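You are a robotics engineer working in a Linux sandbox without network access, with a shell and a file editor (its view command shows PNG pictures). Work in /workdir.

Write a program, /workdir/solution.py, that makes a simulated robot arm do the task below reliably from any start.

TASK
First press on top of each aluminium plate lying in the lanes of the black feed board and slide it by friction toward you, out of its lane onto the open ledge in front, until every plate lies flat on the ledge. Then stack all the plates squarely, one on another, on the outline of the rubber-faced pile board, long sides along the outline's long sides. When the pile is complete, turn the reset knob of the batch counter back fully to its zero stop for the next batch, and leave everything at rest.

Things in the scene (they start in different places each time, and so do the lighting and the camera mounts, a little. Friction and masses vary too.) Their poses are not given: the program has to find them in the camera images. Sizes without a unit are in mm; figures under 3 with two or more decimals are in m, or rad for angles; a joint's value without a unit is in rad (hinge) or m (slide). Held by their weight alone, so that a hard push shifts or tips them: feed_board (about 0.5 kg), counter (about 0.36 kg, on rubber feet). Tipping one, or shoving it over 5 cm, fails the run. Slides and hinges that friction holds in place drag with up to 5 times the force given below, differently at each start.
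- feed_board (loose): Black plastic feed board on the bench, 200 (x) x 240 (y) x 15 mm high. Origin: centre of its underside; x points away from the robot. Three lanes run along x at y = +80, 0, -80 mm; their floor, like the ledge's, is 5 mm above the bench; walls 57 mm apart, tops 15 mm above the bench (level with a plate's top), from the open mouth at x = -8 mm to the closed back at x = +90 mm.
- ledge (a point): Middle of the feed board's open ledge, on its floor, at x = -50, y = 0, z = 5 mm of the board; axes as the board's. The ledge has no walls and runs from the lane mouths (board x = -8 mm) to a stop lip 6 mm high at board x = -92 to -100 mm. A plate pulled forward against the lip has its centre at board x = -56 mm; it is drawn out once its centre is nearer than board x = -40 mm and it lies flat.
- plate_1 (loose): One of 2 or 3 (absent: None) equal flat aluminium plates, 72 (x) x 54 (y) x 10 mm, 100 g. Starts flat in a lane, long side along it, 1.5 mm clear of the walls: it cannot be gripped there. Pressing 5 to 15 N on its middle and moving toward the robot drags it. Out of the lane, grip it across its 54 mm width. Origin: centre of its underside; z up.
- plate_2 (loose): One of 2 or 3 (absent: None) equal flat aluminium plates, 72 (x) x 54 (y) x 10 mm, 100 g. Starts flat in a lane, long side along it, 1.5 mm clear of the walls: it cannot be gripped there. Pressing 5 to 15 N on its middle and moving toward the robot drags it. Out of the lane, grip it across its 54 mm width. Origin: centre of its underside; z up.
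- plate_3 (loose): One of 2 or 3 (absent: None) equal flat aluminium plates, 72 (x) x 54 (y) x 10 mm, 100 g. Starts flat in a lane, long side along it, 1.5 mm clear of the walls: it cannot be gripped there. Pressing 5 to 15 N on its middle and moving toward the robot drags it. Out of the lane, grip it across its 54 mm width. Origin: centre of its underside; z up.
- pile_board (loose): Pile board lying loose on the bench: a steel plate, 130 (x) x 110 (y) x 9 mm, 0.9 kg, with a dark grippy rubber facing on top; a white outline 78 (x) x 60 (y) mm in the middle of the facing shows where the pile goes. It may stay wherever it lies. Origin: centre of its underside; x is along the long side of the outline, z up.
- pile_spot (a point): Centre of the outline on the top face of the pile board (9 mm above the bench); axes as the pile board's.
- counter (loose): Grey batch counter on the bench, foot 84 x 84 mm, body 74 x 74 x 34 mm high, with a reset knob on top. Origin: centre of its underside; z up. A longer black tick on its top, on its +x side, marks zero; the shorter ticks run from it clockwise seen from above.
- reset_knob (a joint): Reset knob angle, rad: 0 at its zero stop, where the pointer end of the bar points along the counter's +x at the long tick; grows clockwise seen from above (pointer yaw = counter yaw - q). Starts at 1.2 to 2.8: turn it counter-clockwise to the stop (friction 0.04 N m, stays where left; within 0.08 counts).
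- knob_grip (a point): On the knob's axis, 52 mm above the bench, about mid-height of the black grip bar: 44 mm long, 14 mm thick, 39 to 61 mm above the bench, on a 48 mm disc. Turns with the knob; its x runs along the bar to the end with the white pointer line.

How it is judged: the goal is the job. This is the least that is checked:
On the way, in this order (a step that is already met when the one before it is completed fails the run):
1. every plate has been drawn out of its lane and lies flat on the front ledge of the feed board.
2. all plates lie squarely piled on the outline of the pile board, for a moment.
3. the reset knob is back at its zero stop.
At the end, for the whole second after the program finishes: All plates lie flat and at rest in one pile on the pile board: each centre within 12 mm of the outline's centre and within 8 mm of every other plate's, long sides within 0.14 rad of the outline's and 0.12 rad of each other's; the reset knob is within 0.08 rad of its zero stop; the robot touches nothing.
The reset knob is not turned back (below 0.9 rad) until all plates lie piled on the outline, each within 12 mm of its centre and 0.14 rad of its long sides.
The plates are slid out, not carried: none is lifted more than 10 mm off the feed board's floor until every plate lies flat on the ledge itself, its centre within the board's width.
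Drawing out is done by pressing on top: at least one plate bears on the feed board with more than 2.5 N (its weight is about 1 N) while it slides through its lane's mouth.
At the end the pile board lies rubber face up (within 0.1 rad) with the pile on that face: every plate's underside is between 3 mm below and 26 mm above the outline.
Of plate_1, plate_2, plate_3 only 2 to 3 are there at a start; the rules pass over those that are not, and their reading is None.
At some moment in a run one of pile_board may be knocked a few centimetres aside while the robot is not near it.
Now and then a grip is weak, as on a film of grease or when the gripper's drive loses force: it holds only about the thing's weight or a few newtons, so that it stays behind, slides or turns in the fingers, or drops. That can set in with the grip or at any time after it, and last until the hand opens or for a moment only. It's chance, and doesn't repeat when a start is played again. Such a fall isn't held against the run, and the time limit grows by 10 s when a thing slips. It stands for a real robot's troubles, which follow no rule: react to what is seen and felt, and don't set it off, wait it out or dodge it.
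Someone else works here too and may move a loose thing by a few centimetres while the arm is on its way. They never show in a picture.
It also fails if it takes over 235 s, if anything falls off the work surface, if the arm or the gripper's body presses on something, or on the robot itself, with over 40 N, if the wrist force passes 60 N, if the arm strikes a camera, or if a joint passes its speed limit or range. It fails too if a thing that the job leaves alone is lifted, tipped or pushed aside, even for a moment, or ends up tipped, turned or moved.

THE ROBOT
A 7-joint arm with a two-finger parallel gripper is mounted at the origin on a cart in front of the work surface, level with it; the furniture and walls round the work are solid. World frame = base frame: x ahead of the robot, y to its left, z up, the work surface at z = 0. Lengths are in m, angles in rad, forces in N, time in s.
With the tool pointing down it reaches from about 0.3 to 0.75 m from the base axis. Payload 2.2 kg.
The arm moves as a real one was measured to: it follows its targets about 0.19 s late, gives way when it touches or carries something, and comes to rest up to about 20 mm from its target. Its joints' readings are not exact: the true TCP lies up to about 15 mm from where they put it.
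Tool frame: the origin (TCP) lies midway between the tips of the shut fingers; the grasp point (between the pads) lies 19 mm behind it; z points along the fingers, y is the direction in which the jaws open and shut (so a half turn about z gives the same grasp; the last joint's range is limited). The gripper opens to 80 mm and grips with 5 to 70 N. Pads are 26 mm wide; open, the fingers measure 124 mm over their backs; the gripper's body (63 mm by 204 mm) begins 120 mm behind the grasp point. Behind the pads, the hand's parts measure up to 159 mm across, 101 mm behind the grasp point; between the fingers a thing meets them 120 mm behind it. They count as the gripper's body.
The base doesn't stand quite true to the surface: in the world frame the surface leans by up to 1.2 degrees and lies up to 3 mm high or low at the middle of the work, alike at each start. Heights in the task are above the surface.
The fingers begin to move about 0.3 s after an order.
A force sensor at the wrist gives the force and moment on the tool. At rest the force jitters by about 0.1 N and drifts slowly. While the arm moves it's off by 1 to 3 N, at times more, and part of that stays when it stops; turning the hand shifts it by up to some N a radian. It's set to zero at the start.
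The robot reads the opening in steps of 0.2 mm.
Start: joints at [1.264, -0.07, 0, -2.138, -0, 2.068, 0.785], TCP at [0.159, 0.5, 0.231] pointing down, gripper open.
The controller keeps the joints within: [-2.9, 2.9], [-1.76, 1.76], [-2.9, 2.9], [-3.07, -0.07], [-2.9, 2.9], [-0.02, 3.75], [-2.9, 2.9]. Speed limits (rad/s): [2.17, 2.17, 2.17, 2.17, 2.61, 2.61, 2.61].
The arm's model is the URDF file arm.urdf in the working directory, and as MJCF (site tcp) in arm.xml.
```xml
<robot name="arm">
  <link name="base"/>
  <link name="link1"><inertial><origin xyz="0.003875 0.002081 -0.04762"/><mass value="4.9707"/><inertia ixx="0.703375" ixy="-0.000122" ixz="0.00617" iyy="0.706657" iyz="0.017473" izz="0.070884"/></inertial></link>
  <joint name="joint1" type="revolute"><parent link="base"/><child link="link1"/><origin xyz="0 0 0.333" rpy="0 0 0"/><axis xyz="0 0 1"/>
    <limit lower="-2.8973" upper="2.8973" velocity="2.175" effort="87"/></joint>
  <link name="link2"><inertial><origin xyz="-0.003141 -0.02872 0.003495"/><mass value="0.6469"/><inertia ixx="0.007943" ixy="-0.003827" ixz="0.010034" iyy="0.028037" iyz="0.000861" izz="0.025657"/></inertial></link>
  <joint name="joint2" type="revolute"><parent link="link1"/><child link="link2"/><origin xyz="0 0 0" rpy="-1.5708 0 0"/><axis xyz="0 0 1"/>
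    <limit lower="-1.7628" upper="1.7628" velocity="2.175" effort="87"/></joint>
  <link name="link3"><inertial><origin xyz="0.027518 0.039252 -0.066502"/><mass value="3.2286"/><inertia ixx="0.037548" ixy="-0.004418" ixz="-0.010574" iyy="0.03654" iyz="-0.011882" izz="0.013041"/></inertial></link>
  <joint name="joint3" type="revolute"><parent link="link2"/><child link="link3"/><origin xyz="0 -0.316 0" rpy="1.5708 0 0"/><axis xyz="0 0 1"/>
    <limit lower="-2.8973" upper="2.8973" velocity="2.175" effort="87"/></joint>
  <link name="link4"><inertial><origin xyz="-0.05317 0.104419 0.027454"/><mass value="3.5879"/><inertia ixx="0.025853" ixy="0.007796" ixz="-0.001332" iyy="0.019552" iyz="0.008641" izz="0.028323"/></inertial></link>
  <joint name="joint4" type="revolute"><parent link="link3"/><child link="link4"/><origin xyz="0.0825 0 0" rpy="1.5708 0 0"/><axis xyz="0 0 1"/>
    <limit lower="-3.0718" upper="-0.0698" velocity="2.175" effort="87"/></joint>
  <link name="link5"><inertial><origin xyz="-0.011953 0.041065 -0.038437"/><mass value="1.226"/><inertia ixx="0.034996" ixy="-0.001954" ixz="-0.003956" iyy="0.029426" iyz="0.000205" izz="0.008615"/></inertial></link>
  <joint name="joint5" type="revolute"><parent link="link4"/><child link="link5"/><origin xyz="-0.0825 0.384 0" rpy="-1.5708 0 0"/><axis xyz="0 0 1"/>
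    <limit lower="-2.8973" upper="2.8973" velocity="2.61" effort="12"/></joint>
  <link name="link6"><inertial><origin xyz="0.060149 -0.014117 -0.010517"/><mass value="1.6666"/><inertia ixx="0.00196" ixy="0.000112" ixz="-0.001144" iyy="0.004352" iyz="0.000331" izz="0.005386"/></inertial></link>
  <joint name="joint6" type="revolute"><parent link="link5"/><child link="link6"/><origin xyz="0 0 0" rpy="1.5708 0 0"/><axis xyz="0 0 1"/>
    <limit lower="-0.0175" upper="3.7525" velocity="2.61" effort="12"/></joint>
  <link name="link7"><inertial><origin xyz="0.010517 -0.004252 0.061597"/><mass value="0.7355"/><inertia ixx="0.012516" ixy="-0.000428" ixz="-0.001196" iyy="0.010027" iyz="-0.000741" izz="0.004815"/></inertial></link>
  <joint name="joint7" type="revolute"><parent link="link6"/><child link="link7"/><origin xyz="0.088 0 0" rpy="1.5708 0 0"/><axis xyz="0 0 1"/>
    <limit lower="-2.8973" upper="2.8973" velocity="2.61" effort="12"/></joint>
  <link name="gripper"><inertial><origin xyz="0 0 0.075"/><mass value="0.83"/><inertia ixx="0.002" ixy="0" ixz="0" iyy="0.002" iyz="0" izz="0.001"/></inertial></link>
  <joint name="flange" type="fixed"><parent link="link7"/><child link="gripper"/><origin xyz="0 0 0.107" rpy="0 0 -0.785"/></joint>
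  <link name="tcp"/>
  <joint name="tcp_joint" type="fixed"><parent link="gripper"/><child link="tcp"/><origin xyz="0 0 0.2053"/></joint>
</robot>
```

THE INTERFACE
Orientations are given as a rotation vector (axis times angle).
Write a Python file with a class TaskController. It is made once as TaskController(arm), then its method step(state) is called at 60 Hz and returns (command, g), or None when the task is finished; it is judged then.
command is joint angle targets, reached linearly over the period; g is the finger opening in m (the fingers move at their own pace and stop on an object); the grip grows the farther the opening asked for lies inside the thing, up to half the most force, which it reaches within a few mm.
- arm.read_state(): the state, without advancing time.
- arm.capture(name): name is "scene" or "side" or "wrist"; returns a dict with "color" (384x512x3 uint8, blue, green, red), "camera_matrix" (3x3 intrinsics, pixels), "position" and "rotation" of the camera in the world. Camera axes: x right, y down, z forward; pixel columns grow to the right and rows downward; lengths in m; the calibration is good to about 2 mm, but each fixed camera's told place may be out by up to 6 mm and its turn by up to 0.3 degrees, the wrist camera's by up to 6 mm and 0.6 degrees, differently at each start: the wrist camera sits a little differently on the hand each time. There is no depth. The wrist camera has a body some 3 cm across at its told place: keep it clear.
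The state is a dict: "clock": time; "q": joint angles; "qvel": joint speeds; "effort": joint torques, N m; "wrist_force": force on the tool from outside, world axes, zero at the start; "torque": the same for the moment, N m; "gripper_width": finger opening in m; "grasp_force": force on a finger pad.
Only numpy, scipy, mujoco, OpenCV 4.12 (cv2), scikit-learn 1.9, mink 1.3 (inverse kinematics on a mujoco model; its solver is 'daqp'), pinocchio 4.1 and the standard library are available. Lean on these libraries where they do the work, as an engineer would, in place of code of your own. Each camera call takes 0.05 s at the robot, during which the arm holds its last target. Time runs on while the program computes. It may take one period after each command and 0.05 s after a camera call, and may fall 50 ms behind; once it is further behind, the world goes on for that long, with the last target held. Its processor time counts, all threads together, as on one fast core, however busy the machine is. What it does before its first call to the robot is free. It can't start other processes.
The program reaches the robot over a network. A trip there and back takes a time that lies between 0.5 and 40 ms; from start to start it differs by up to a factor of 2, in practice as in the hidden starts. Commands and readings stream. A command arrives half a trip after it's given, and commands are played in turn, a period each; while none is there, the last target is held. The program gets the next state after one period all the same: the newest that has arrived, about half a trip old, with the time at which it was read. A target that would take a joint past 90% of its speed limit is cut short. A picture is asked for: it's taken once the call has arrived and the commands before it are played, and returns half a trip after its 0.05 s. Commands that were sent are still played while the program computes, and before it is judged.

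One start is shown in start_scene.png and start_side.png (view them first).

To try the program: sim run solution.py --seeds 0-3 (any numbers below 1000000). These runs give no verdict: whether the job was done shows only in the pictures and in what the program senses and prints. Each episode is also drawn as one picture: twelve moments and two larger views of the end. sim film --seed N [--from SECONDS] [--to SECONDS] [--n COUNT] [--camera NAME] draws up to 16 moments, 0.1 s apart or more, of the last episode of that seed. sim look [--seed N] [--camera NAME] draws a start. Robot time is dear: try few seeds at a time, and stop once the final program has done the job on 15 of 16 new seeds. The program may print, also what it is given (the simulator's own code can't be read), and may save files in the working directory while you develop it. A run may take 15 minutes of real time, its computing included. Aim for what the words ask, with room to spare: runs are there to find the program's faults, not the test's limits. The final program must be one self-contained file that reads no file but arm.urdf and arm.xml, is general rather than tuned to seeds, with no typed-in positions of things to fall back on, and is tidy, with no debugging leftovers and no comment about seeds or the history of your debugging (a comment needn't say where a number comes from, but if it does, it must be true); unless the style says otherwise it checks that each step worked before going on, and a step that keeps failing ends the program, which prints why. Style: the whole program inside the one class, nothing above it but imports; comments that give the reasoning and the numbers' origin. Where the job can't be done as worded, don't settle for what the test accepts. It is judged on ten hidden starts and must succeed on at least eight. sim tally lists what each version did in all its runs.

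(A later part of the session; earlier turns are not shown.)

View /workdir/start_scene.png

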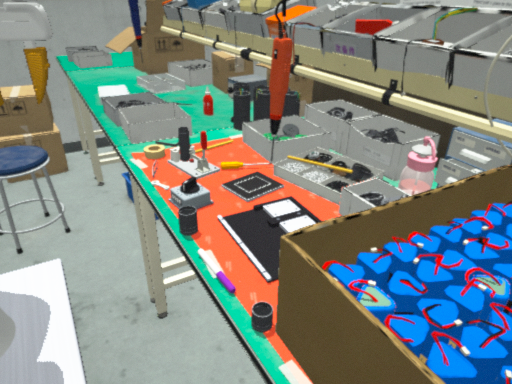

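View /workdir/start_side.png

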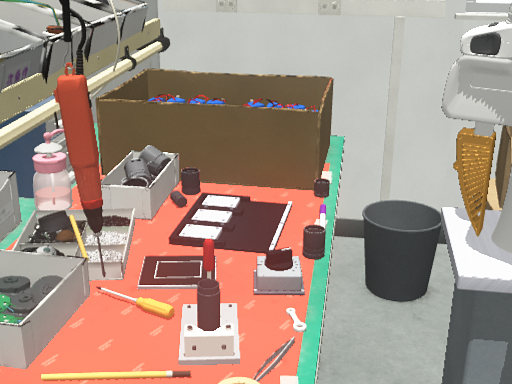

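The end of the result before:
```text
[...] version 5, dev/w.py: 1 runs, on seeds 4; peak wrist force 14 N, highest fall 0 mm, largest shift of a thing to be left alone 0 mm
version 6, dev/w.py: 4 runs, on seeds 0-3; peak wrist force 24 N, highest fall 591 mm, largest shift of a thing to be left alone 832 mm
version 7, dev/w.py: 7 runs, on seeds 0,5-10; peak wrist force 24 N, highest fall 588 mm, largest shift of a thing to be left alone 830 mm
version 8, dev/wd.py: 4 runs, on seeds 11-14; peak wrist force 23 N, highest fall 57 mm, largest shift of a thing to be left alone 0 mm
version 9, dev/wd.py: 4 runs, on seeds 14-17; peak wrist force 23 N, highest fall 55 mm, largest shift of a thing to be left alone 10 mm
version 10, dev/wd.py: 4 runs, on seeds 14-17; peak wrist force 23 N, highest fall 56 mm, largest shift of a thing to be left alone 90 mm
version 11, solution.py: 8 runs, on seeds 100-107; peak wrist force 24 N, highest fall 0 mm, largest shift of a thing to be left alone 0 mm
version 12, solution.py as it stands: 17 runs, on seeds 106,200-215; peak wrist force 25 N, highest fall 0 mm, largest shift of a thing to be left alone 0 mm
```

```bash
cd /workdir && python -c "
import cv2,glob,numpy as np
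fs=sorted(glob.glob('pics/film_59_20?.png'))+sorted(glob.glob('pics/film_67_2*.png'))
S=[];W=[]
for f in fs:
    im=cv2.imread(f); s=cv2.resize(im[855:1045,770:1040],None,fx=1.5,fy=1.5); w=cv2.resize(im[675:,:600],(400,300))
    for a in(s,w): cv2.putText(a,f[-7:-4],(4,30),0,.7,(0,255,255),2)
    S.append(s);W.append(w)
g=lambda L:np.vstack([np.hstack(L[i:i+4]) for i in range(0,16,4)])
cv2.imwrite('dev/side16.png',g(S));cv2.imwrite('dev/wrist16.png',g(W))"
```

View /workdir/dev/side16.png

View /workdir/dev/wrist16.png

```bash
cd /workdir && sed -n 1,420p solution.py
```

```bash
cd /workdir && sed -n '421,$p' solution.py
```

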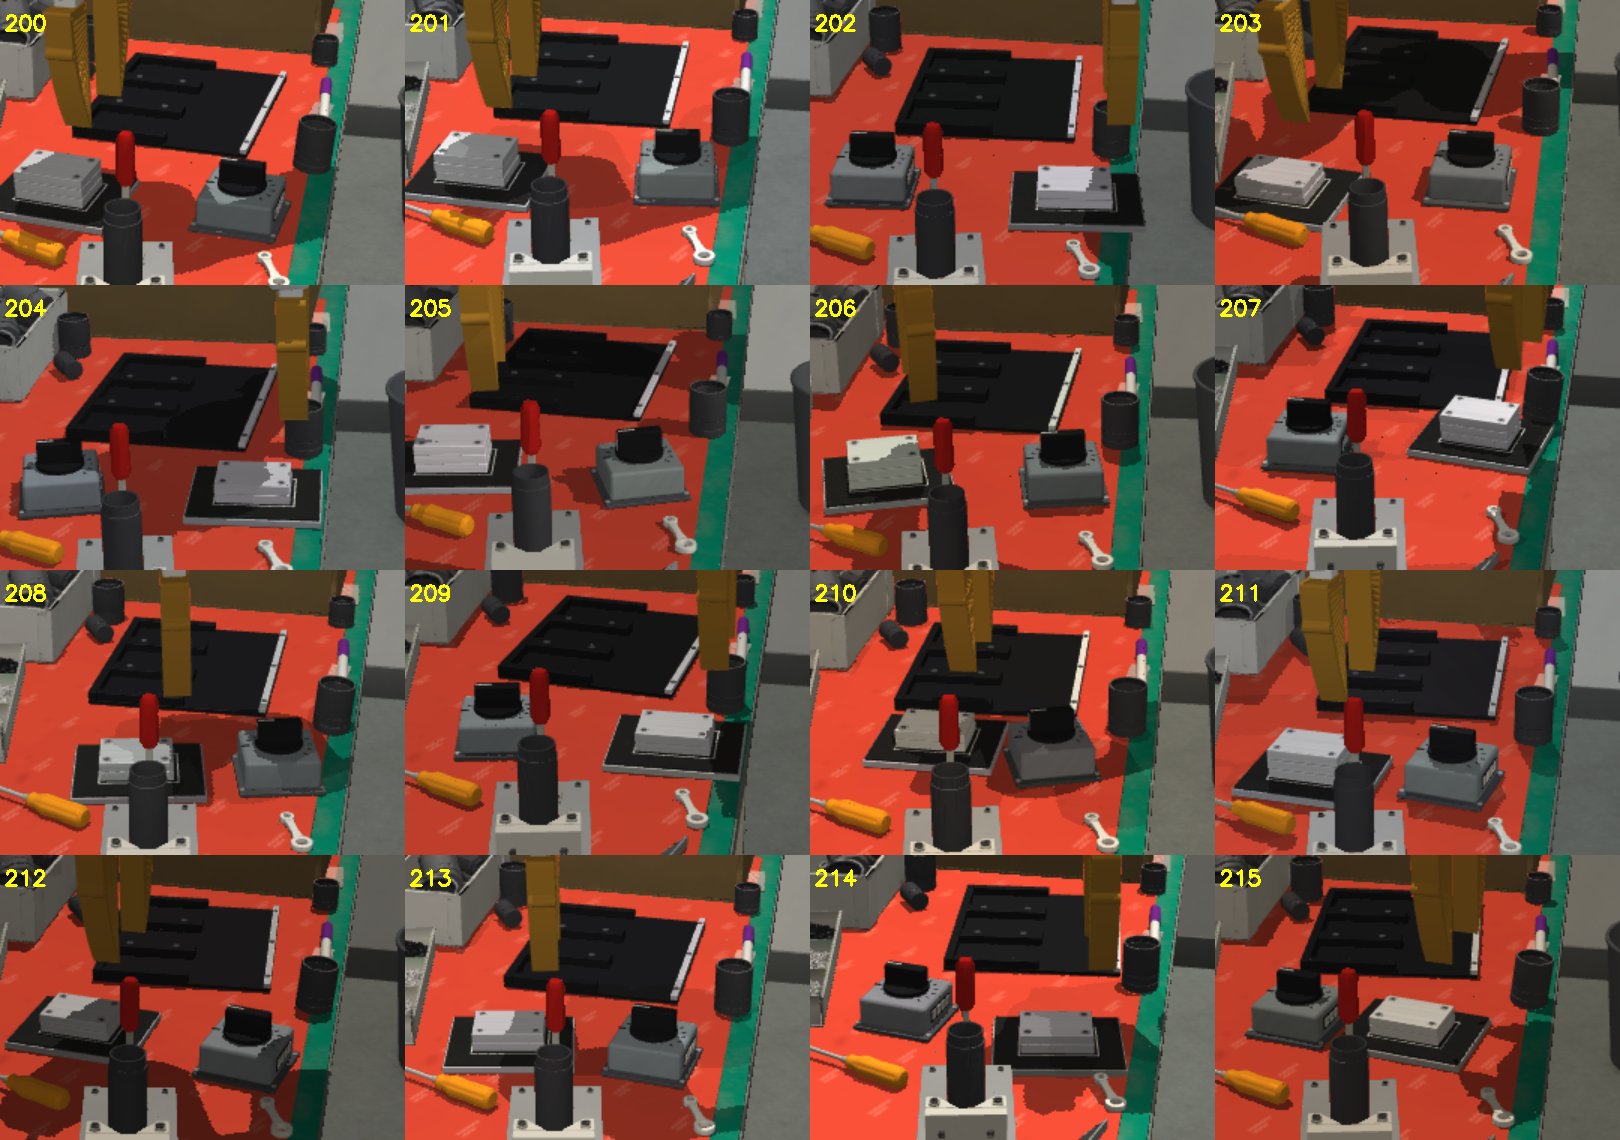

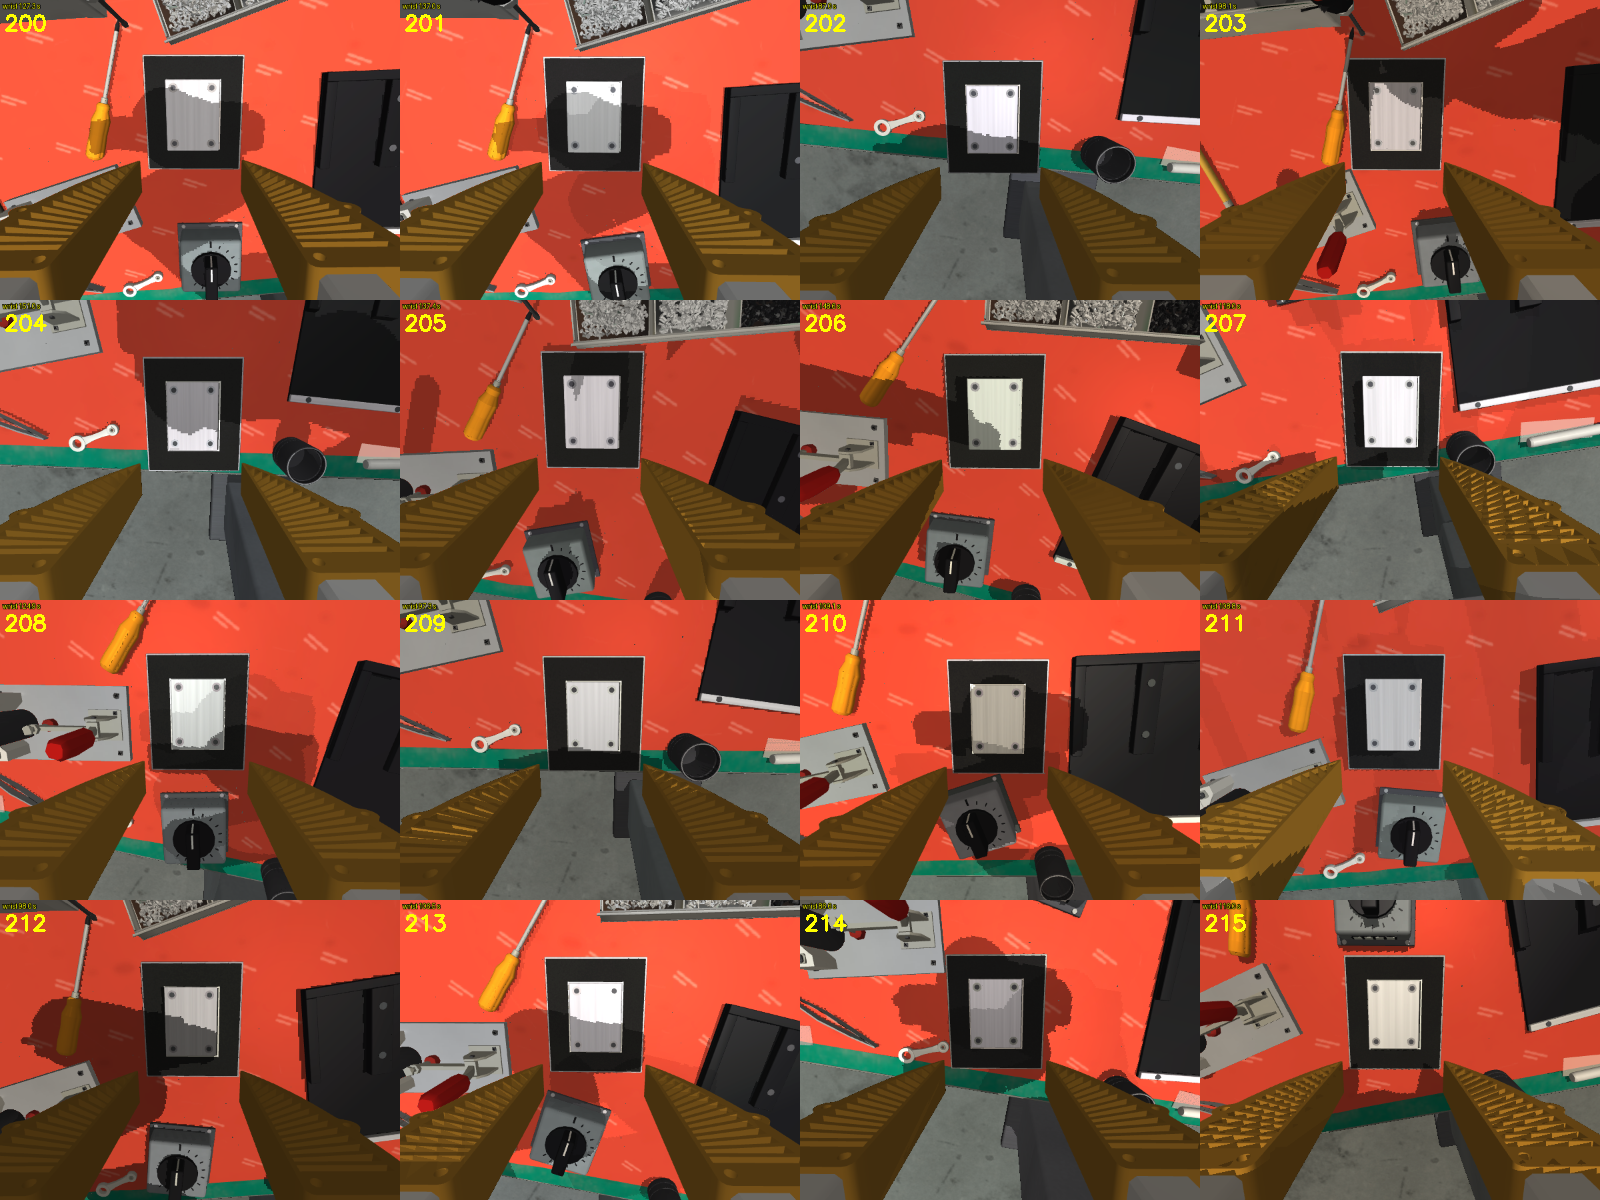

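```text
from collections import deque
from types import SimpleNamespace

import cv2
import mink
import mujoco
import numpy as np
from scipy.ndimage import map_coordinates
from scipy.optimize import least_squares
from scipy.spatial.transform import Rotation


class TaskController:
    """Draws the plates out of their lanes, piles them, and resets the counter.

    The job is a generator that yields once per control period. Every thing is
    measured with the wrist camera from a few centimetres away just before it is
    touched, so the errors of the joint readings cancel and a thing that was
    moved is found again. A pose is (x, y, z, yaw) of a thing's origin.
    """

    DT = 1 / 60

    # The arm behaves as a spring and damper on each joint plus one at the flange,
    # with dry friction. The values were matched to logs of its targets, angles and torques.
    JOINT_K = np.diag([40.0, 30, 50, 25, 35, 25, 10])
    JOINT_D = np.diag([4.0, 6, 5, 5, 3, 2, 1])
    FLANGE_K = np.diag([400.0] * 3 + [15.0] * 3)
    FLANGE_D = np.diag([37.0] * 3 + [2.0] * 3)
    FRICTION = np.array([0.85, 0.95, 0.6, 0.8, 0.2, 0.62, 0.5])  # N m, a little under the logs', or it would hunt
    SAG = np.array([-0.45, -1.55, 0.1, 1.1, 0.0, -0.03, 0.0])  # N m that its gravity compensation lacks
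    DELAY = 8  # periods from a command to the reading that shows it

    # From the task's description.
    THICK = 0.010
    PLATE_LENGTH = 0.072
    PLATE_WIDTH = 0.054
    FEED_FLOOR = 0.005
    PILE_TOP = 0.009
    COUNTER_TOP = 0.034
    BAR_TOP = 0.061
    WIDE_OPEN = 0.080
    # Board x at which a drawn plate is left: 5 mm short of the lip, so that the
    # board isn't shoved, and with its tail 7 mm clear of the lane's mouth.
    LEDGE_X = -0.051
    PRESS = 9.0  # N, near the middle of the 5 to 15 N that drags a plate

    # Measured in wrist pictures: the four dark dots on a plate's top.
    DOTS = np.array([[x, y, 0.010] for x in (-0.028, 0.028) for y in (-0.019, 0.019)])

    # TCP places from which the wrist camera covers the bench in reach, above all that stands on it.
    STATIONS = [(0.45, 0.22, 0.26), (0.55, 0.22, 0.26), (0.53, 0.0, 0.24)]
    CLEAR = 0.080  # travelling height of the fingertips: 19 mm over the knob, the tallest thing crossed
    # Hand yaws used at the knob. Beyond them the hand's 204 mm body sweeps toward
    # the power driver that hangs over the far left of the bench.
    KNOB_YAWS = (-0.40, 1.40)
    KNOB_OPEN = 0.064  # the tips pass the bar's corners by 9 mm and land on the counter's top
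    TRIES = 4

    def __init__(self, arm):
        self.arm = arm
        self.model = mujoco.MjModel.from_xml_path("arm.xml")
        self.data = mujoco.MjData(self.model)
        self.ik = mink.Configuration(self.model)
        self.tcp_task = mink.FrameTask("tcp", "site", 1.0, 0.3)
        self.elbow_task = mink.PostureTask(self.model, cost=[0, 0, 0.05, 0, 0, 0, 0])  # settles the spare joint
        self.elbow_task.set_target(np.zeros(7))
        self.shapes = self.make_shapes()
        self.job = None
        self.opening = self.WIDE_OPEN
        self.span = self.PLATE_WIDTH  # the size of the plate between the fingers
        self.push = 0.0  # N downward; while it is set, the height is left to the contact
        self.yielding = False  # while set, the arm gives way sideways
        self.slip = np.zeros(7)
        self.trim = np.zeros(7)
        self.forces = deque(maxlen=4)
        self.twists = deque(maxlen=4)
        self.camera_shift = np.zeros(3)
        self.feed = self.pile = self.counter = None
        self.plates = []  # those that are not on the pile
        self.count = 0

    def step(self, state):
        self.state = state
        self.forces.append(state["wrist_force"][2])
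        self.twists.append(state["torque"][2])
        if self.job is None:
            self.ik.update(state["q"])
            self.goal, rot = self.tcp_pose(state["q"])
            self.yaw = np.arctan2(rot[1, 0], rot[0, 0])
            self.plan = deque([self.ik.q] * (self.DELAY + 1), self.DELAY + 1)
            self.job = self.run()
        try:
            next(self.job)
        except StopIteration:
            return None
        return self.servo(), self.opening

    def report(self, text):
        print(f"{self.state['clock']:5.1f} s  {text}")

    # ------------------------------------------------------------------ the job

    def run(self):
        try:
            self.calibrate_camera()
            yield from self.survey()
            yield from self.draw_plates()
            yield from self.pile_plates()
            yield from self.reset_knob()
            yield from self.pile_plates()  # the pile board may have been knocked meanwhile
            self.report("done")
        except RuntimeError as reason:
            self.report(f"stopped: {reason}")
            self.push, self.yielding = 0.0, False
        yield from self.rise()
        yield from self.wait(0.5)

    def survey(self):
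        """Finds the two boards and the counter, each in the picture that shows it best."""
        seen = {"feed board": [], "empty pile board": [], "counter": []}
        for station in self.STATIONS:
            yield from self.move(station, 0.0)
            view = yield from self.look()
            for name, poses in seen.items():
                poses += self.find(view, name, np.r_[station[:2], 0.0, 0.0], 0.28)
        for name, poses in seen.items():
            if not poses:
                raise RuntimeError(f"no {name} in sight")
        self.feed, self.pile, self.counter = (max(poses, key=lambda p: p[0])[1] for poses in seen.values())

    def draw_plates(self):
        """Drags plates out until one picture shows them all on the ledge."""
        for _ in range(self.TRIES + 1):
            self.plates = yield from self.inspect_feed()
            self.count = max(self.count, len(self.plates), 2)  # there are 2 or 3
            inside = [plate for plate in self.plates if not self.is_drawn(plate)]
            self.report(f"{len(self.plates) - len(inside)} of {self.count} plates on the ledge")
            if len(self.plates) == self.count and not inside:
                return
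            for plate in inside:
                if not (yield from self.slide(plate)):
                    break
        raise RuntimeError("the plates won't all come out onto the ledge")

    def inspect_feed(self):
        """Measures the feed board from high enough to see all of it; returns the plates on it from left to right."""
        self.opening = self.WIDE_OPEN
        self.feed, view = yield from self.locate("feed board", self.feed, 0.21, 0.055)
        plates = self.find_plates(view, self.place(self.feed, 0, 0, self.FEED_FLOOR), 0.11)
        return sorted(plates, key=lambda plate: -self.relative(self.feed, plate)[1])

    def is_drawn(self, plate):
        # At board x = -44 mm its tail is level with the lane's mouth; well past -56 mm it would ride on the lip.
        return -0.060 < self.relative(self.feed, plate)[0] < -0.045

    def slide(self, plate, board_y=None):
        """Presses on a plate's middle with the shut fingers and drags it onto the ledge, straight or to board_y.

        The way comes from the picture that showed plate and board together, so it is
        right wherever the fingers land. False if the plate is no longer where that showed it.
        """
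        x, y = self.relative(self.feed, plate)[:2]
        way = self.spin(self.feed[3]) @ [self.LEDGE_X - x, 0 if board_y is None else board_y - y, 0]
        # The hand's long body lies along the lanes, clear of the carton beside the board.
        yaw = self.feed[3] + np.pi / 2
        self.opening = 0.0
        view = yield from self.look_at(plate, yaw)
        before, plate = plate, self.nearest_plate(view, plate)
        if plate is None or np.hypot(*(plate - before)[:2]) > 0.012:
            return False
        yield from self.move(self.place(plate, 0, 0, self.THICK + 0.012), yaw)
        zero = yield from self.touch_down(0.022)
        if zero is None:
            return False
        yield from self.pressing(self.wait(0.6), zero, self.PRESS)
        yield from self.pressing(self.move(self.goal + way, speed=0.06), zero, self.PRESS)
        yield from self.pressing(self.wait(0.4), zero, self.PRESS)
        yield from self.release_press()
        yield from self.rise()
        return True

    def pile_plates(self):
        """Acts on what the pile looks like, so drops, slips and knocks need no cases of their own."""
        for _ in range(2 * self.count + self.TRIES):
            top, layers, square = yield from self.inspect_pile()
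            if not square:
                if (yield from self.pick(top)):
                    # Plates under it may be askew too: then it is put aside, to see them.
                    yield from (self.put_on_pile(0) if len(self.plates) == self.count - 1 else self.park())
                continue
            if layers >= self.count:
                return
            if layers + len(self.plates) != self.count:
                yield from self.search_plates()
            if self.plates:
                # Leftmost first: no plate is carried over another, and one finger always has free room.
                self.plates.sort(key=lambda plate: self.relative(self.feed, plate)[1])
                if (yield from self.fetch(self.plates.pop())):
                    yield from self.put_on_pile(layers)
        raise RuntimeError("the pile won't come out complete and square")

    def inspect_pile(self):
        """Returns the topmost plate that overlaps the outline, its layer, and whether the pile is square."""
        self.opening = self.WIDE_OPEN
        self.pile, view = yield from self.locate("pile board", self.pile, 0.10, 0.04)
        plates = self.find_plates(view, self.place(self.pile, 0, 0, self.PILE_TOP + self.THICK), 0.075)
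        plates = [plate for plate in plates if np.all(np.abs(self.relative(self.pile, plate)[:2]) < [0.075, 0.06])]
        if not plates:
            self.report("the outline is empty")
            return None, 0, True
        top = max(plates, key=lambda plate: plate[2])
        x, y, z, yaw = self.relative(self.pile, top)
        layers = max(1, round((z - self.PILE_TOP) / self.THICK) + 1)
        # Under half of what any two plates may differ by (8 mm, 0.12 rad).
        square = np.hypot(x, y) < 0.0038 and abs(self.fold(yaw)) < 0.055 and not self.sticks_out(view, top)
        self.report(f"layer {layers} is off by ({x * 1e3:.1f}, {y * 1e3:.1f}) mm and {self.fold(yaw):.3f} rad"
                    + ("" if square else ": the pile is not square"))
        return top, layers, square

    def search_plates(self):
        """Looks over the carrying route for all plates that are not on the pile."""
        self.opening = self.WIDE_OPEN
        self.plates = []
        ledge = self.place(self.feed, self.LEDGE_X, 0, 0)
        for spot in (self.pile[:3], (self.pile[:3] + ledge) / 2, ledge):
            view = yield from self.look_at(spot, 0.0, 0.17)
            for plate in self.find_plates(view, spot + [0, 0, self.FEED_FLOOR], 0.16):
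                if all(np.hypot(*(plate - other)[:2]) > 0.025 for other in [self.pile, *self.plates]):
                    self.plates.append(plate)
        self.report(f"{len(self.plates)} loose plates found")

    def fetch(self, plate):
        """Picks up a loose plate, first sliding it to where the fingers and the hand have room."""
        for _ in range(self.TRIES):
            x, y, z, _ = self.relative(self.feed, plate)
            in_lane = -0.04 < x < 0.1 and abs(y) < 0.1 and z < 0.011  # one that was dropped
            # In front of the right-hand lane the hand's body would come within a few mm of the carton.
            if not in_lane and y > -0.06:
                return (yield from self.pick(plate))
            plate = min((yield from self.inspect_feed()), key=lambda p: np.hypot(*(p - plate)[:2]), default=None)
            if plate is None:
                break
            y = self.relative(self.feed, plate)[1] if in_lane else -0.04
            if (yield from self.slide(plate, y)):
                plate = np.r_[self.place(self.feed, self.LEDGE_X, y, self.FEED_FLOOR), plate[3]]
        return False

    def pick(self, plate):
        """Grips a plate across its width and lifts it. False if it is no longer there, or had to be moved first."""
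        by_ends = False
        for attempt in range(self.TRIES + 2):
            self.span = self.PLATE_LENGTH if by_ends else self.PLATE_WIDTH
            self.opening = self.grip_opening()
            view = yield from self.look_at(plate, self.fold(plate[3] + self.held_turn()))
            plate = self.nearest_plate(view, plate)
            if plate is None:
                return False
            yaw = self.yaw + self.fold(plate[3] + self.held_turn() - self.yaw)
            yield from self.move(self.place(plate, 0, 0, self.THICK + 0.008), yaw)
            # The tips stop 3 mm above the plate's underside, so they can't pinch one below it.
            if (yield from self.touch_down(0.015)) is not None:
                yield from self.move(self.goal + [0, 0, 0.001])
            blocked = self.goal[2] > plate[2] + 0.007
            if not blocked:
                yield from self.set_fingers(self.span - 0.014)
                if self.state["grasp_force"] > 15:  # a sound grip reads 35 N
                    yield from self.rise()
                    if self.is_holding():
                        if by_ends:
                            yield from self.park()
                        return not by_ends
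                yield from self.set_fingers(self.grip_opening())
            self.report("no room for the fingers" if blocked else "the plate did not come along")
            # A dropped plate whose side lies against something, or on it, usually has its ends free.
            if blocked or attempt % 2:
                by_ends = not by_ends
        raise RuntimeError("a plate can't be gripped")

    def grip_opening(self):
        # 5 mm of play on each side; any wider and the fingers' backs overhang the pile board.
        return min(self.span + 0.010, self.WIDE_OPEN)

    def is_holding(self):
        # The pads give, so a held plate reads up to 5 mm narrow; empty fingers close to 14 mm under its size.
        return self.opening < self.span and abs(self.state["gripper_width"] - self.span) < 0.009

    def put_on_pile(self, layers):
        """Carries the held plate to the pile and lays it on top of so many layers."""
        if self.relative(self.feed, np.r_[self.goal, 0])[1] < 0.06:
            # Along the ledge first: if it drops there it lands flat, not across the lanes' walls.
            yield from self.move(self.place(self.feed, self.LEDGE_X, 0.10, self.CLEAR))
        if self.is_holding():
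            yield from self.travel(self.place(self.pile, -0.01, 0, self.CLEAR), self.pile[3])
        # The way down drifts by a mm or two, which a second picture takes out if it fits well.
        for first in (True, False):
            view = yield from self.look()
            if not self.is_holding():
                break
            pile, agreement = self.fit_edges(view, "pile board", self.pile)
            if agreement > 0.7 and np.hypot(*(pile - self.pile)[:2]) < 0.004 and abs(pile[3] - self.pile[3]) < 0.03:
                self.pile = pile
            elif first:
                # A knock shifts the plates on the board, and the held one hides them.
                self.report("the pile board has moved")
                yield from self.park()
                return
            spot = self.place(self.pile, 0, 0, self.PILE_TOP + layers * self.THICK)
            yield from self.hover(view, np.r_[spot, self.pile[3]])
        yield from self.set_down()

    def park(self):
        """Lays the held plate on the ledge, in front of the left lane or else the middle one."""
        # A knocked pile board may have shoved the feed board, and the plates on it.
        others = [self.relative(self.feed, plate) for plate in self.plates]
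        self.feed, _ = yield from self.locate("feed board", self.feed, 0.13, 0.01)
        self.plates = [np.r_[self.place(self.feed, x, y, z), self.feed[3] + yaw] for x, y, z, yaw in others]
        left_taken = any(0.03 < y < 0.14 for _, y, _, _ in others)
        # The jaws open along the ledge, clear of lip and walls, so a plate held by its ends is laid crosswise.
        spot = np.r_[self.place(self.feed, self.LEDGE_X, 0.0 if left_taken else 0.08, self.FEED_FLOOR),
                     self.feed[3] + self.held_turn()]
        view = yield from self.look_at(spot, self.feed[3], self.CLEAR, 0.0)
        yield from self.hover(view, spot)
        if (yield from self.set_down()):
            self.plates.append(spot)

    def held_turn(self):
        """Yaw of a plate's long side against the hand, in the grip that is in use."""
        return np.pi / 2 if self.span == self.PLATE_LENGTH else 0.0

    def hover(self, view, spot):
        """Brings the held plate 14 mm over a pose, allowing for how the picture shows it in the fingers."""
        if not self.is_holding():
            return
        hand = np.r_[view.tcp, view.yaw]
        held = [plate for plate in self.find_plates(view, view.tcp, 0.035) if plate[2] > hand[2] - 0.015]
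        x, y, z, turn = self.relative(hand, held[0]) if held else (0.0, 0.0, -0.003, self.held_turn())
        yaw = self.fold(spot[3] - turn)
        yield from self.move(self.place(np.r_[spot[:3], yaw], -x, -y, 0.014 - z), yaw)

    def set_down(self):
        """Lowers the held plate until it is felt to land, and lets go; False if it was lost."""
        landed = self.is_holding() and (yield from self.touch_down(0.028)) is not None
        if not landed:
            self.report("the plate is lost")
        yield from self.set_fingers(self.grip_opening())
        yield from self.rise()
        return landed

    def reset_knob(self):
        """Turns the knob, a stroke at a time, until the pointer is seen at the long tick."""
        felt_stop = False
        for _ in range(self.TRIES + 3):
            self.opening = self.KNOB_OPEN
            angle = yield from self.read_knob()
            self.report(f"knob at {angle:.3f} rad")
            # Readings of a knob on its stop scatter by about 0.015 rad.
            if angle < (0.05 if felt_stop else 0.015):
                return
            felt_stop = yield from self.turn_knob(angle)
        raise RuntimeError("the knob won't go to its zero stop")

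    def read_knob(self):
        """The knob's angle, measured from straight above, where the bar's height shifts nothing."""
        self.counter[2] = self.pile[2]  # the bench's height, as last measured close by
        self.counter, view = yield from self.locate("counter", self.counter, 0.10, 0.064, 0.0)
        return (self.counter[3] - self.pointer_yaw(view, self.counter) + 1) % (2 * np.pi) - 1

    def turn_knob(self, angle):
        """One counter-clockwise stroke, to the end of the hand's range or (True) until the stop is felt."""
        # Gripping the bar across or end to end gives a hand yaw every quarter turn.
        low, high = self.KNOB_YAWS
        start = low + (self.counter[3] - angle - low) % (np.pi / 2)
        stop = start + angle
        yield from self.move(self.place(self.counter, 0, 0, self.BAR_TOP + 0.012), start)
        yield from self.move(self.place(self.counter, 0, 0, self.COUNTER_TOP + 0.014))
        zero = yield from self.touch_down(0.026)
        if zero is None or self.goal[2] > self.counter[2] + self.COUNTER_TOP + 0.012:
            return False
        yield from self.move(self.goal + [0, 0, 0.011])  # 6 mm over the disc
        yield from self.wait(0.3)
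        twist_zero = np.mean(self.twists)
        self.yielding = True  # the knob's axis now guides the hand
        yield from self.set_fingers(0.0)
        # The knob may drag with 0.2 N m, but the counter was measured to spin on
        # its feet at 0.022 N m per newton of load: it has to be held down.
        hold = 22.0
        yield from self.pressing(self.wait(1.1), zero, hold)
        if stop - 0.15 > start:
            yield from self.pressing(self.move(self.goal, min(stop - 0.15, high), turn=0.8), zero, hold)
        # It may go 0.2 rad past the seen zero, for play in the grip and creep of the feet.
        felt_stop = yield from self.pressing(self.turn_to_stop(min(stop + 0.2, high), twist_zero), zero, hold)
        yield from self.release_press()
        yield from self.set_fingers(self.KNOB_OPEN)
        self.yielding = False
        return felt_stop

    def turn_to_stop(self, last_yaw, twist_zero):
        """Creeps on until the moment on the hand is more than the knob's friction can be."""
        pace = 0.15 * self.DT
        for yaw in np.arange(self.yaw, last_yaw + self.DELAY * pace, pace):
            self.yaw = min(yaw, last_yaw)
            yield
            if twist_zero - np.mean(self.twists) > 0.3:
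                return True
        return False

    # ------------------------------------------------------------------- motion

    def tcp_pose(self, q):
        self.data.qpos[:] = q
        mujoco.mj_kinematics(self.model, self.data)
        return self.data.site_xpos[0].copy(), self.data.site_xmat[0].reshape(3, 3).copy()

    def servo(self):
        """Joint targets that hold the downward-pointing TCP at self.goal and self.yaw.

        The arm is soft (under 1 N/mm), so each torque it needs is asked for by
        offsetting the targets through its known stiffness.
        """
```

```text
        down = mink.SO3.from_rpy_radians(np.pi, 0.0, self.yaw)
        self.tcp_task.set_target(mink.SE3.from_rotation_and_translation(down, self.goal))
        for _ in range(2):
            velocity = mink.solve_ik(self.ik, [self.tcp_task, self.elbow_task], 1.0, "daqp", 1e-6)
            self.ik.integrate_inplace(velocity, 1.0)
        q = self.ik.q
        advance = q - self.plan[-1]
        inertia = np.zeros(7)
        mujoco.mj_makeM(self.model, self.ik.data)
        mujoco.mj_mulM(self.model, self.ik.data, inertia, (advance - self.plan[-1] + self.plan[-2]) / self.DT**2)
        self.plan.append(q)

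        flange, tip = np.zeros((6, 7)), np.zeros((6, 7))
        mujoco.mj_jacBody(self.model, self.ik.data, flange[:3], flange[3:], self.model.body("gripper").id)
        mujoco.mj_jacSite(self.model, self.ik.data, tip[:3], tip[3:], 0)
        stiffness = self.JOINT_K + flange.T @ self.FLANGE_K @ flange
        damping = self.JOINT_D + flange.T @ self.FLANGE_D @ flange

        # In a fast move the error is mostly the uncertain delay, so it counts for less.
        error = (self.plan[0] - self.state["q"]) / (1 + (np.abs(q - self.plan[0]).max() / 0.02) ** 2)
        free = [0, 1, 2] if self.yielding else [2] if self.push else []
        error -= np.linalg.pinv(tip)[:, free] @ (tip[free] @ error)
        # Friction is met in the direction a joint is going, or still has to go; an integrator takes the rest.
        self.slip = np.clip(self.slip + (advance + 4.0 * self.DT * error) / 0.0007, -1, 1)
        most = 3 * self.FRICTION + 0.5
        self.trim = np.clip(self.trim + 1.5 * self.DT * stiffness @ error, -most, most)
        torque = (self.SAG + self.FRICTION * self.slip + self.trim + np.clip(inertia, -8, 8)
                  + damping @ advance / self.DT - self.push * tip[2])
        return q + np.linalg.solve(stiffness, torque)

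    def wait(self, seconds):
        for _ in range(round(seconds / self.DT)):
            yield

    def move(self, goal, yaw=None, speed=0.2, turn=1.1):
        """A straight minimum-jerk move; speed (m/s) and turn (rad/s) limit its averages."""
        start, first = self.goal, self.yaw
        way, swing = np.asarray(goal) - start, 0.0 if yaw is None else yaw - first
        length = np.linalg.norm(way)
        # The square roots keep the accelerations of short moves gentle.
        seconds = max(length / speed, abs(swing) / turn, 0.2 + 2.2 * np.sqrt(length), 0.2 + 0.8 * np.sqrt(abs(swing)))
        for u in np.linspace(0, 1, round(seconds / self.DT) + 1)[1:]:
            share = u**3 * (10 - 15 * u + 6 * u * u)
            self.goal, self.yaw = start + share * way, first + share * swing
            yield

    def rise(self):
        height = self.CLEAR + (0.0 if self.feed is None else self.feed[2])
        if self.goal[2] < height - 0.01:
            yield from self.move([*self.goal[:2], height])

    def travel(self, goal, yaw):
        yield from self.rise()
        yield from self.move(goal, yaw)

    def set_fingers(self, opening):
        self.opening = opening
        yield from self.wait(0.5)  # they start 0.3 s late
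        widths = deque(maxlen=10)
        for _ in self.wait(2.0):
            widths.append(self.state["gripper_width"])
            if len(widths) == widths.maxlen and np.ptp(widths) < 0.0003:
                return
            yield

    def touch_down(self, depth):
        """Descends at 20 mm/s. Returns the force sensor's zero on contact, None if there is none within depth."""
        yield from self.wait(0.25)
        zero = np.mean(self.forces)
        floor, speed, rest = self.goal[2] - depth, 0.0, self.DELAY + 4
        while rest:
            speed = min(speed + 0.1 * self.DT, 0.02)
            self.goal = np.r_[self.goal[:2], max(self.goal[2] - speed * self.DT, floor)]
            rest -= self.goal[2] == floor
            yield
            if np.mean(self.forces) - zero > 3.5:  # the sensor errs by up to 3 N in motion
                yield from self.move([*self.goal[:2], self.tcp_pose(self.state["q"])[0][2]])
                return zero
        return None

    def pressing(self, action, zero, force):
        """Runs an action while the wrist sensor holds the downward force."""
        while True:
            try:
                next(action)
            except StopIteration as end:
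                return end.value
            change = 1.5 * (force - (np.mean(self.forces) - zero)) if self.push > force - 3 else 25.0
            self.push = min(self.push + change * self.DT, force + 5)
            yield

    def release_press(self):
        for push in np.linspace(self.push, 0.0, 15):
            self.push = push
            yield

    # ----------------------------------------------------------------- geometry

    @staticmethod
    def fold(angle):
        """The same direction of a long side, within a quarter turn of zero."""
        return (angle + np.pi / 2) % np.pi - np.pi / 2

    @staticmethod
    def spin(yaw):
        cos, sin = np.cos(yaw), np.sin(yaw)
        return np.array([[cos, -sin, 0], [sin, cos, 0], [0, 0, 1]])

    def place(self, pose, x, y, z):
        """World position of a point given in a thing's frame."""
        return pose[:3] + self.spin(pose[3]) @ [x, y, z]

    def relative(self, frame, pose):
        """A pose as seen from another."""
        return np.r_[self.spin(frame[3]).T @ (pose[:3] - frame[:3]), pose[3] - frame[3]]

    # ------------------------------------------------------------------- vision

    def make_shapes(self):
        """Each thing as points on its brightness edges, which unlike colours survive shadow and haze."""

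        def line(a, b, z_from_bright, z_from_dark):
            # The bright side is on the right going from a to b. A side face moves the
            # visible edge to its foot, so the height depends on where the camera is.
            a, b = np.array(a, float), np.array(b, float)
            length = np.linalg.norm(b - a)
            normal = np.array([b[1] - a[1], a[0] - b[0]]) / length
            return [[*(a + (b - a) * u / length), z_from_bright, z_from_dark, *normal]
                    for u in np.arange(4, length - 3, 3)]

        def box(x, y, z, bright_outside):
            corners = [(x, -y), (x, y), (-x, y), (-x, -y)][:: 1 if bright_outside else -1]
            return [p for i in range(4) for p in line(corners[i - 1], corners[i], z, z)]

        def ring(x, y, radius, z_from_bright, z_from_dark, count):
            angles = np.linspace(0, 2 * np.pi, count, endpoint=False)
            return [[x + radius * c, y + radius * s, z_from_bright, z_from_dark, c, s]
                    for c, s in zip(np.cos(angles), np.sin(angles))]

        def shape(channel, yaw_range, edges, hints=()):
            # Hints help to tell the thing from clutter but are too loose to measure by.
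            scale = [1e-3] * 4 + [1, 1]
            return SimpleNamespace(channel=channel, yaw_range=yaw_range, edges=np.reshape(edges, (-1, 6)) * scale,
                                   template=np.array([*edges, *hints]) * scale)

        # Sizes in mm. Black things stand out from the red mat in the red channel, grey ones in the blue.
        blue, red = 0, 2
        feed = (line((100, -120), (100, 120), 0, 15) + line((-92, 120), (-92, -120), 11, 5)
                + line((100, 120), (-8, 120), 0, 15) + line((-8, 120), (-92, 120), 0, 5)
                + line((-8, -120), (100, -120), 0, 15) + line((-92, -120), (-8, -120), 0, 5))
        facing = box(62.5, 52.5, 9, True)  # the pictures show a bright steel rim round the rubber
        dots = [p for x, y, _ in self.DOTS * 1e3 for p in ring(x, y, 2.8, 10, 10, 8)]
        return {
            "feed board": shape(red, 0.6, feed),
            "pile board": shape(red, 0.7, facing),
            "empty pile board": shape(red, np.pi / 2, facing, box(41, 32, 9, False) + box(37, 28, 9, True)),
            "counter": shape(blue, np.pi / 4, ring(0, 0, 24, 34, 39, 72), box(37, 37, 34, False)),
            "plate": shape(blue, np.pi / 2, [], box(36, 27, 10, False) + dots),
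        }

    def capture(self):
        shot = self.arm.capture("wrist")
        tcp, hand = self.tcp_pose(self.arm.read_state()["q"])
        view = SimpleNamespace(
            image=shot["color"].astype(np.float32), matrix=shot["camera_matrix"], tcp=tcp, hand=hand,
            yaw=np.arctan2(hand[1, 0], hand[0, 0]), position=shot["position"] + hand @ self.camera_shift,
            rotation=Rotation.from_rotvec(shot["rotation"]).as_matrix())
        # What the hand hides: a wedge for each finger, with a margin round its outline in the pictures, and its load.
        half = self.state["gripper_width"] / 2
        profile = (-0.002, 0.002), (0.004, 0.002), (0.028, -0.04), (0.05, -0.12), (-0.002, -0.12)
        solids = [[[x, side * (half + y), z] for x in (-0.016, 0.016) for y, z in profile] for side in (-1, 1)]
        view.past_fingers = self.mask_out(view, solids)
        if self.is_holding():
            solids.append([[x, y, z] for x in (-0.039, 0.039) for y in (-half, half) for z in (-0.01, 0.003)])
        view.past_load = self.mask_out(view, solids)
        return view

    def mask_out(self, view, solids):
        """1 at each pixel that none of these convex solids, given in the tool frame, covers."""
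        mask = np.ones(view.image.shape[:2], np.uint8)
        for solid in solids:
            corners = self.project(view, view.tcp + np.array(solid) @ view.hand.T).astype(np.int32)
            cv2.fillConvexPoly(mask, cv2.convexHull(corners), 0)
        return mask

    def look(self):
        yield from self.wait(0.45)  # the arm's lag, and a moment to settle
        return self.capture()

    def look_at(self, pose, yaw, height=0.085, back=0.04):
        """A picture of a thing from above, with the fingers stood back so that they don't hide it."""
        spot = self.place(np.r_[pose[:2], self.feed[2], yaw], -back, 0, height)
        yield from self.travel(spot, yaw)
        return (yield from self.look())

    @staticmethod
    def project(view, points):
        rays = (points - view.position) @ view.rotation @ view.matrix.T
        return rays[..., :2] / rays[..., 2:]

    @staticmethod
    def sample(image, pixels):
        return map_coordinates(image, [pixels[..., 1], pixels[..., 0]], order=1)

    def calibrate_camera(self):
        """Finds where the camera really sits on the hand from the four corners of the open fingertips."""
        view = self.capture()
        # At the start the ochre fingers are seen against the grey floor.
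        ochre = view.image[..., 2] - view.image[..., 0]
        window = np.mgrid[-25:25:0.25, -25:25:0.25].reshape(2, -1).T  # 6 mm of mounting error is 10 pixels
        tips, pixels = [], []
        for side in (-1, 1):
            for x, downward in ((0.013, -1.0), (-0.013, 0.25)):
                tips.append(view.tcp + view.hand @ [x, side * self.state["gripper_width"] / 2, 0])
                near = self.project(view, tips[-1]) + window
                # Haze pales the colour, so each corner gets a threshold of its own.
                tint = np.clip(self.sample(ochre, near) + 50, 0, 255).astype(np.uint8)
                level, _ = cv2.threshold(tint, 0, 255, cv2.THRESH_OTSU)
                near = near[tint >= level]
                reach = near @ [-side, downward]
                pixels.append(near[reach > reach.max() - 0.5].mean(axis=0))
        fit = least_squares(lambda shift: (self.project(view, tips - view.hand @ shift) - pixels).ravel(), np.zeros(3))
        if np.abs(fit.fun).max() < 4 and np.abs(fit.x).max() < 0.015:
            self.camera_shift = fit.x
        else:
            self.report("the fingertips are unclear: going by the camera's told place")

    def from_above(self, view, image, centre, half, step):
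        """Resamples a picture onto the level square round centre: columns along x, rows along y."""
        count = round(half / step)
        plane = np.c_[[step, 0, 0], [0, step, 0], centre - [count * step, count * step, 0] - view.position]
        return cv2.warpPerspective(image, view.matrix @ view.rotation.T @ plane, (2 * count + 1,) * 2,
                                   flags=cv2.WARP_INVERSE_MAP | cv2.INTER_LINEAR)

    def match(self, view, shape, near, reach, most):
        """The best few rough (score, pose) of a shape within reach of a pose; a perfect match scores 1."""
        centre = near[:3]
        points, normals = shape.template[:, :2], shape.template[:, 4:]
        radius = np.linalg.norm(points, axis=1).max()
        step = 0.003 if radius > 0.1 else 0.0015
        size, span = int(radius / step) + 2, round(reach / step)
        square = centre + [0, 0, shape.template[:, 3].mean()], (size + span) * step, step
        level = self.from_above(view, view.image[..., shape.channel], *square)
        level = np.log(cv2.GaussianBlur(level, (0, 0), 1.0) + 10)  # a shadow scales brightness, so ratios are compared
        clear = cv2.erode(self.from_above(view, view.past_fingers, *square), np.ones((5, 5)))
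        slope = np.dstack(np.gradient(level)[::-1])
        slope *= (clear / (np.linalg.norm(slope, axis=2) + 0.04))[..., None]  # direction counts, strength hardly
        yaws = near[3] + np.arange(-shape.yaw_range, shape.yaw_range, 2 * step / radius)
        scores = []
        for yaw in yaws:
            turn = self.spin(yaw)[:2, :2]
            template = np.zeros((2 * size + 1, 2 * size + 1, 2), np.float32)
            columns, rows = np.round(points @ turn.T / step + size).astype(int).T
            np.add.at(template, (rows, columns), normals @ turn.T / len(points))
            scores.append(cv2.matchTemplate(slope, template, cv2.TM_CCORR))
        best, best_yaw = np.max(scores, axis=0), yaws[np.argmax(scores, axis=0)]
        found = []
        for _ in range(most):
            _, score, _, (column, row) = cv2.minMaxLoc(best)
            position = centre + [(column - span) * step, (row - span) * step, 0]
            found.append((score, np.r_[position, best_yaw[row, column]]))
            cv2.circle(best, (column, row), round(0.012 / step), 0, -1)
        return [(score, pose) for score, pose in found if score > 0.25]

    def fit_edges(self, view, name, pose):
        """Refines a pose on the picture's edges; also returns the share of visible points that agree."""
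        shape = self.shapes[name]
        # The counter's disc gives no yaw and is too small to give its distance: those two are held.
        prior = np.array([0, 0, 1e4, 1e3] if name == "counter" else [0, 0, 50, 1])
        first, edges, image = pose, shape.edges, view.image[..., shape.channel]
        for reach in (7, 4, 2.5):  # pixels searched across each edge
            eye = self.relative(pose, np.r_[view.position, 0])[:2]
            from_bright = np.sum((eye - edges[:, :2]) * edges[:, 4:], axis=1) > 0
            points = np.c_[edges[:, :2], np.where(from_bright, edges[:, 2], edges[:, 3])]

            def pixels(p, points=points):
                return self.project(view, p[:3] + points @ self.spin(p[3]).T)

            at = pixels(pose)
            across = pixels(pose, points + np.c_[edges[:, 4:] * 1e-3, np.zeros(len(edges))]) - at
            across /= np.linalg.norm(across, axis=1, keepdims=True)
            offsets = np.arange(-reach - 1, reach + 1.1, 0.25)
            probes = at[:, None] + offsets[:, None] * across[:, None]
            visible = self.sample(view.past_load, probes).min(axis=1) > 0
            profile = self.sample(image, probes)
            rise = profile[:, 8:] - profile[:, :-8]
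            peak, each = rise.argmax(axis=1), np.arange(len(edges))
            use = visible & (rise[each, peak] > 0.25 * profile[each, peak] + 5)
            if use.sum() < 0.25 * len(edges):
                return pose, 0.0
            seen = at + offsets[peak + 4, None] * across
            fit = least_squares(lambda p: np.r_[np.sum((pixels(p) - seen) * across, axis=1)[use], prior * (p - first)],
                                pose, loss="cauchy", f_scale=reach / 5, x_scale=[1, 1, 4, 10])
            pose = fit.x
        return pose, np.sum(np.abs(fit.fun[:-4]) < 1.2) / visible.sum()

    def find(self, view, name, near, reach):
        """(score, pose) of each credible sighting of a board or the counter, the best first."""
        found = []
        for score, pose in self.match(view, self.shapes[name], near, reach, 3):
            pose, agreement = self.fit_edges(view, name, pose)
            if agreement < 0.6 or abs(pose[2] - near[2]) > 0.02:
                continue
            if name == "counter":
                pose[3] = self.dial_yaw(view, pose)
            # In the pictures a thing in full view scores 0.5 to 0.9.
            if score * agreement > 0.32 and not np.isnan(pose[3]):
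                found.append((score * agreement, pose))
        return sorted(found, key=lambda sighting: -sighting[0])

    def locate(self, name, pose, height, back, yaw=None):
        """Goes to look at a thing, following it if it was moved; returns its pose and the picture."""
        lift = 0.0
        for _ in range(2 * self.TRIES):
            view = yield from self.look_at(pose, pose[3] if yaw is None else yaw, height + lift, back)
            found = self.find(view, name, pose, 0.17 if lift else 0.06)
            if found:
                before, pose = pose, found[0][1]
                if not lift and np.hypot(*(pose - before)[:2]) < 0.015:
                    return pose, view
            lift = 0.0 if found else min(lift + 0.08, 0.29 - height)  # from higher up more of the bench shows
        raise RuntimeError(f"the {name} is no longer to be seen")

    def polar(self, view, pose, height, radii):
        """Log brightness round the knob's axis, averaged over the radii, for each half degree."""
        angles = np.radians(np.arange(0, 360, 0.5))
        points = pose[:3] + [0, 0, height] + np.multiply.outer(radii, np.c_[np.cos(angles), np.sin(angles), 0 * angles])
        return np.log(self.sample(view.image[..., 1], self.project(view, points)) + 10).mean(axis=0)

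    def dial_yaw(self, view, pose):
        """The counter's yaw from its dial, or NaN if there is none.

        The pictures show 12 ticks, 20 degrees apart on a radius of 29 to 33 mm; the first is the zero.
        """
        ring = self.polar(view, pose, self.COUNTER_TOP, np.linspace(0.030, 0.032, 3))
        darker = np.clip(np.minimum(np.roll(ring, 10), np.roll(ring, -10)) - ring, -0.1, 0.5)
        comb = np.mean([np.roll(darker, 40 * tick) for tick in range(12)], axis=0)
        # The comb fits nearly as well one tick on; the square body's own yaw rules that out.
        comb[np.cos(4 * (np.radians(np.arange(720) / 2) - pose[3])) < np.cos(4 * 0.14)] = 0
        best = comb.argmax()
        return np.radians((best / 2 + 180) % 360 - 180) if comb[best] > 0.06 else np.nan

    def pointer_yaw(self, view, pose):
        """Direction of the white line on the bar, from the line itself so that an error in the axis doesn't matter."""
        ring = self.polar(view, pose, self.BAR_TOP, np.linspace(0.007, 0.018, 8))
        if ring.max() - np.median(ring) < 0.3:
            raise RuntimeError("no pointer line on the knob")
        rough = np.r_[pose[:3], np.radians(ring.argmax() / 2)]
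        along, across = np.linspace(0.0055, 0.0185, 14), np.linspace(-0.004, 0.004, 33)
        points = np.array([[self.place(rough, x, y, self.BAR_TOP) for y in across] for x in along])
        strip = self.sample(view.image[..., 1], self.project(view, points))
        weight = np.maximum(strip - (strip.max(axis=1) + 2 * strip.min(axis=1))[:, None] / 3, 1e-9)
        return rough[3] + np.arctan(np.polyfit(along, weight @ across / weight.sum(axis=1), 1)[0])

    def find_plates(self, view, centre, reach):
        """The pose of each plate whose dots show: unlike its edges, they tell a top plate from those beneath."""
        level = np.log(view.image[..., 0] + 10)
        roughs = self.match(view, self.shapes["plate"], np.r_[centre, 0.0], reach, 8)
        fits = [fit for _, rough in roughs if (fit := self.fit_dots(view, level, rough))]
        plates = []
        for _, plate in sorted(fits, key=lambda fit: -fit[0]):
            if all(np.linalg.norm(plate[:3] - other[:3]) > 0.025 for other in plates):
                plates.append(plate)
        return plates

    def fit_dots(self, view, level, rough):
        """(number of dots seen, pose) of the plate near a rough pose, or None if there is none."""
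        step, dots, pixels = 0.0005, [], []
        # A dot (5 mm across) is darker than the plate on every side of it, which no edge or shadow is.
        around = [(round(10 * np.cos(a)), round(10 * np.sin(a))) for a in np.arange(8) * np.pi / 4]
        rays = np.array([self.spin(a)[:, 0] for a in np.arange(16) * np.pi / 8])
        grid = np.array([[x, y, 0] for x in range(-8, 9) for y in range(-8, 9)]) * 0.0002
        for dot in self.DOTS:
            centre = self.place(rough, *dot)
            patch = cv2.GaussianBlur(self.from_above(view, level, centre, 0.012, step), (0, 0), 2.0)
            darker = (np.min([np.roll(patch, shift, (0, 1)) for shift in around], axis=0) - patch)[10:-10, 10:-10]
            if darker.max() < 0.1:
                continue
            dots.append(dot)
            row, column = np.unravel_index(darker.argmax(), darker.shape)
            centre = centre + [(column - 14) * step, (row - 14) * step, 0]
            # Its exact middle is where the rim brightens outward all round; capping
            # each ray's say keeps the edge of a shadow from pulling it aside.
            inner, outer = (self.sample(level, self.project(view, centre + grid[:, None] + radius * rays))
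                            for radius in (0.0019, 0.0031))
            score = np.sqrt(np.clip(outer - inner, 0, 0.5)).mean(axis=1)
            weight = np.maximum(score - 0.95 * score.max(), 1e-9)
            pixels.append(self.project(view, centre + weight @ grid / weight.sum()))
        if len(dots) < 3:
            return None

        def misfit(p):
            turn = Rotation.from_rotvec([p[4], p[5], 0]).as_matrix() @ self.spin(p[3])
            # Tilt shows only faintly, so it is held to level unless the dots insist.
            return np.r_[(self.project(view, p[:3] + dots @ turn.T) - pixels).ravel(), 4 * p[4:]]

        fit = least_squares(misfit, np.r_[rough, 0, 0], x_scale=[1, 1, 4, 30, 100, 100])
        if np.abs(fit.fun[:-2]).max() > 1.2 or abs(fit.x[2] - rough[2]) > 0.04 or np.hypot(*fit.x[4:]) > 0.5:
            return None
        return len(dots), fit.x[:4]

    def sticks_out(self, view, top):
        """Whether a plate lower in the pile shows 6 mm outside the top one, where only dark rubber should."""
        border = self.shapes["plate"].template
        border = border[np.any(np.abs(border[:, :2]) > [0.035, 0.026], axis=1)]
        inside, beside, beyond = (
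            self.sample(view.image[..., 0], self.project(view, np.array(
                [self.place(top, *point, self.THICK) for point in border[:, :2] - out * border[:, 4:]])))
            for out in (-0.002, 0.006, 0.020))
        return np.mean((beside > 0.7 * np.percentile(inside, 15)) & (beside > 1.6 * beyond)) > 0.1

    def nearest_plate(self, view, plate):
        found = self.find_plates(view, plate[:3], 0.05)
        return min(found, key=lambda p: np.linalg.norm(p[:3] - plate[:3]), default=None)
```

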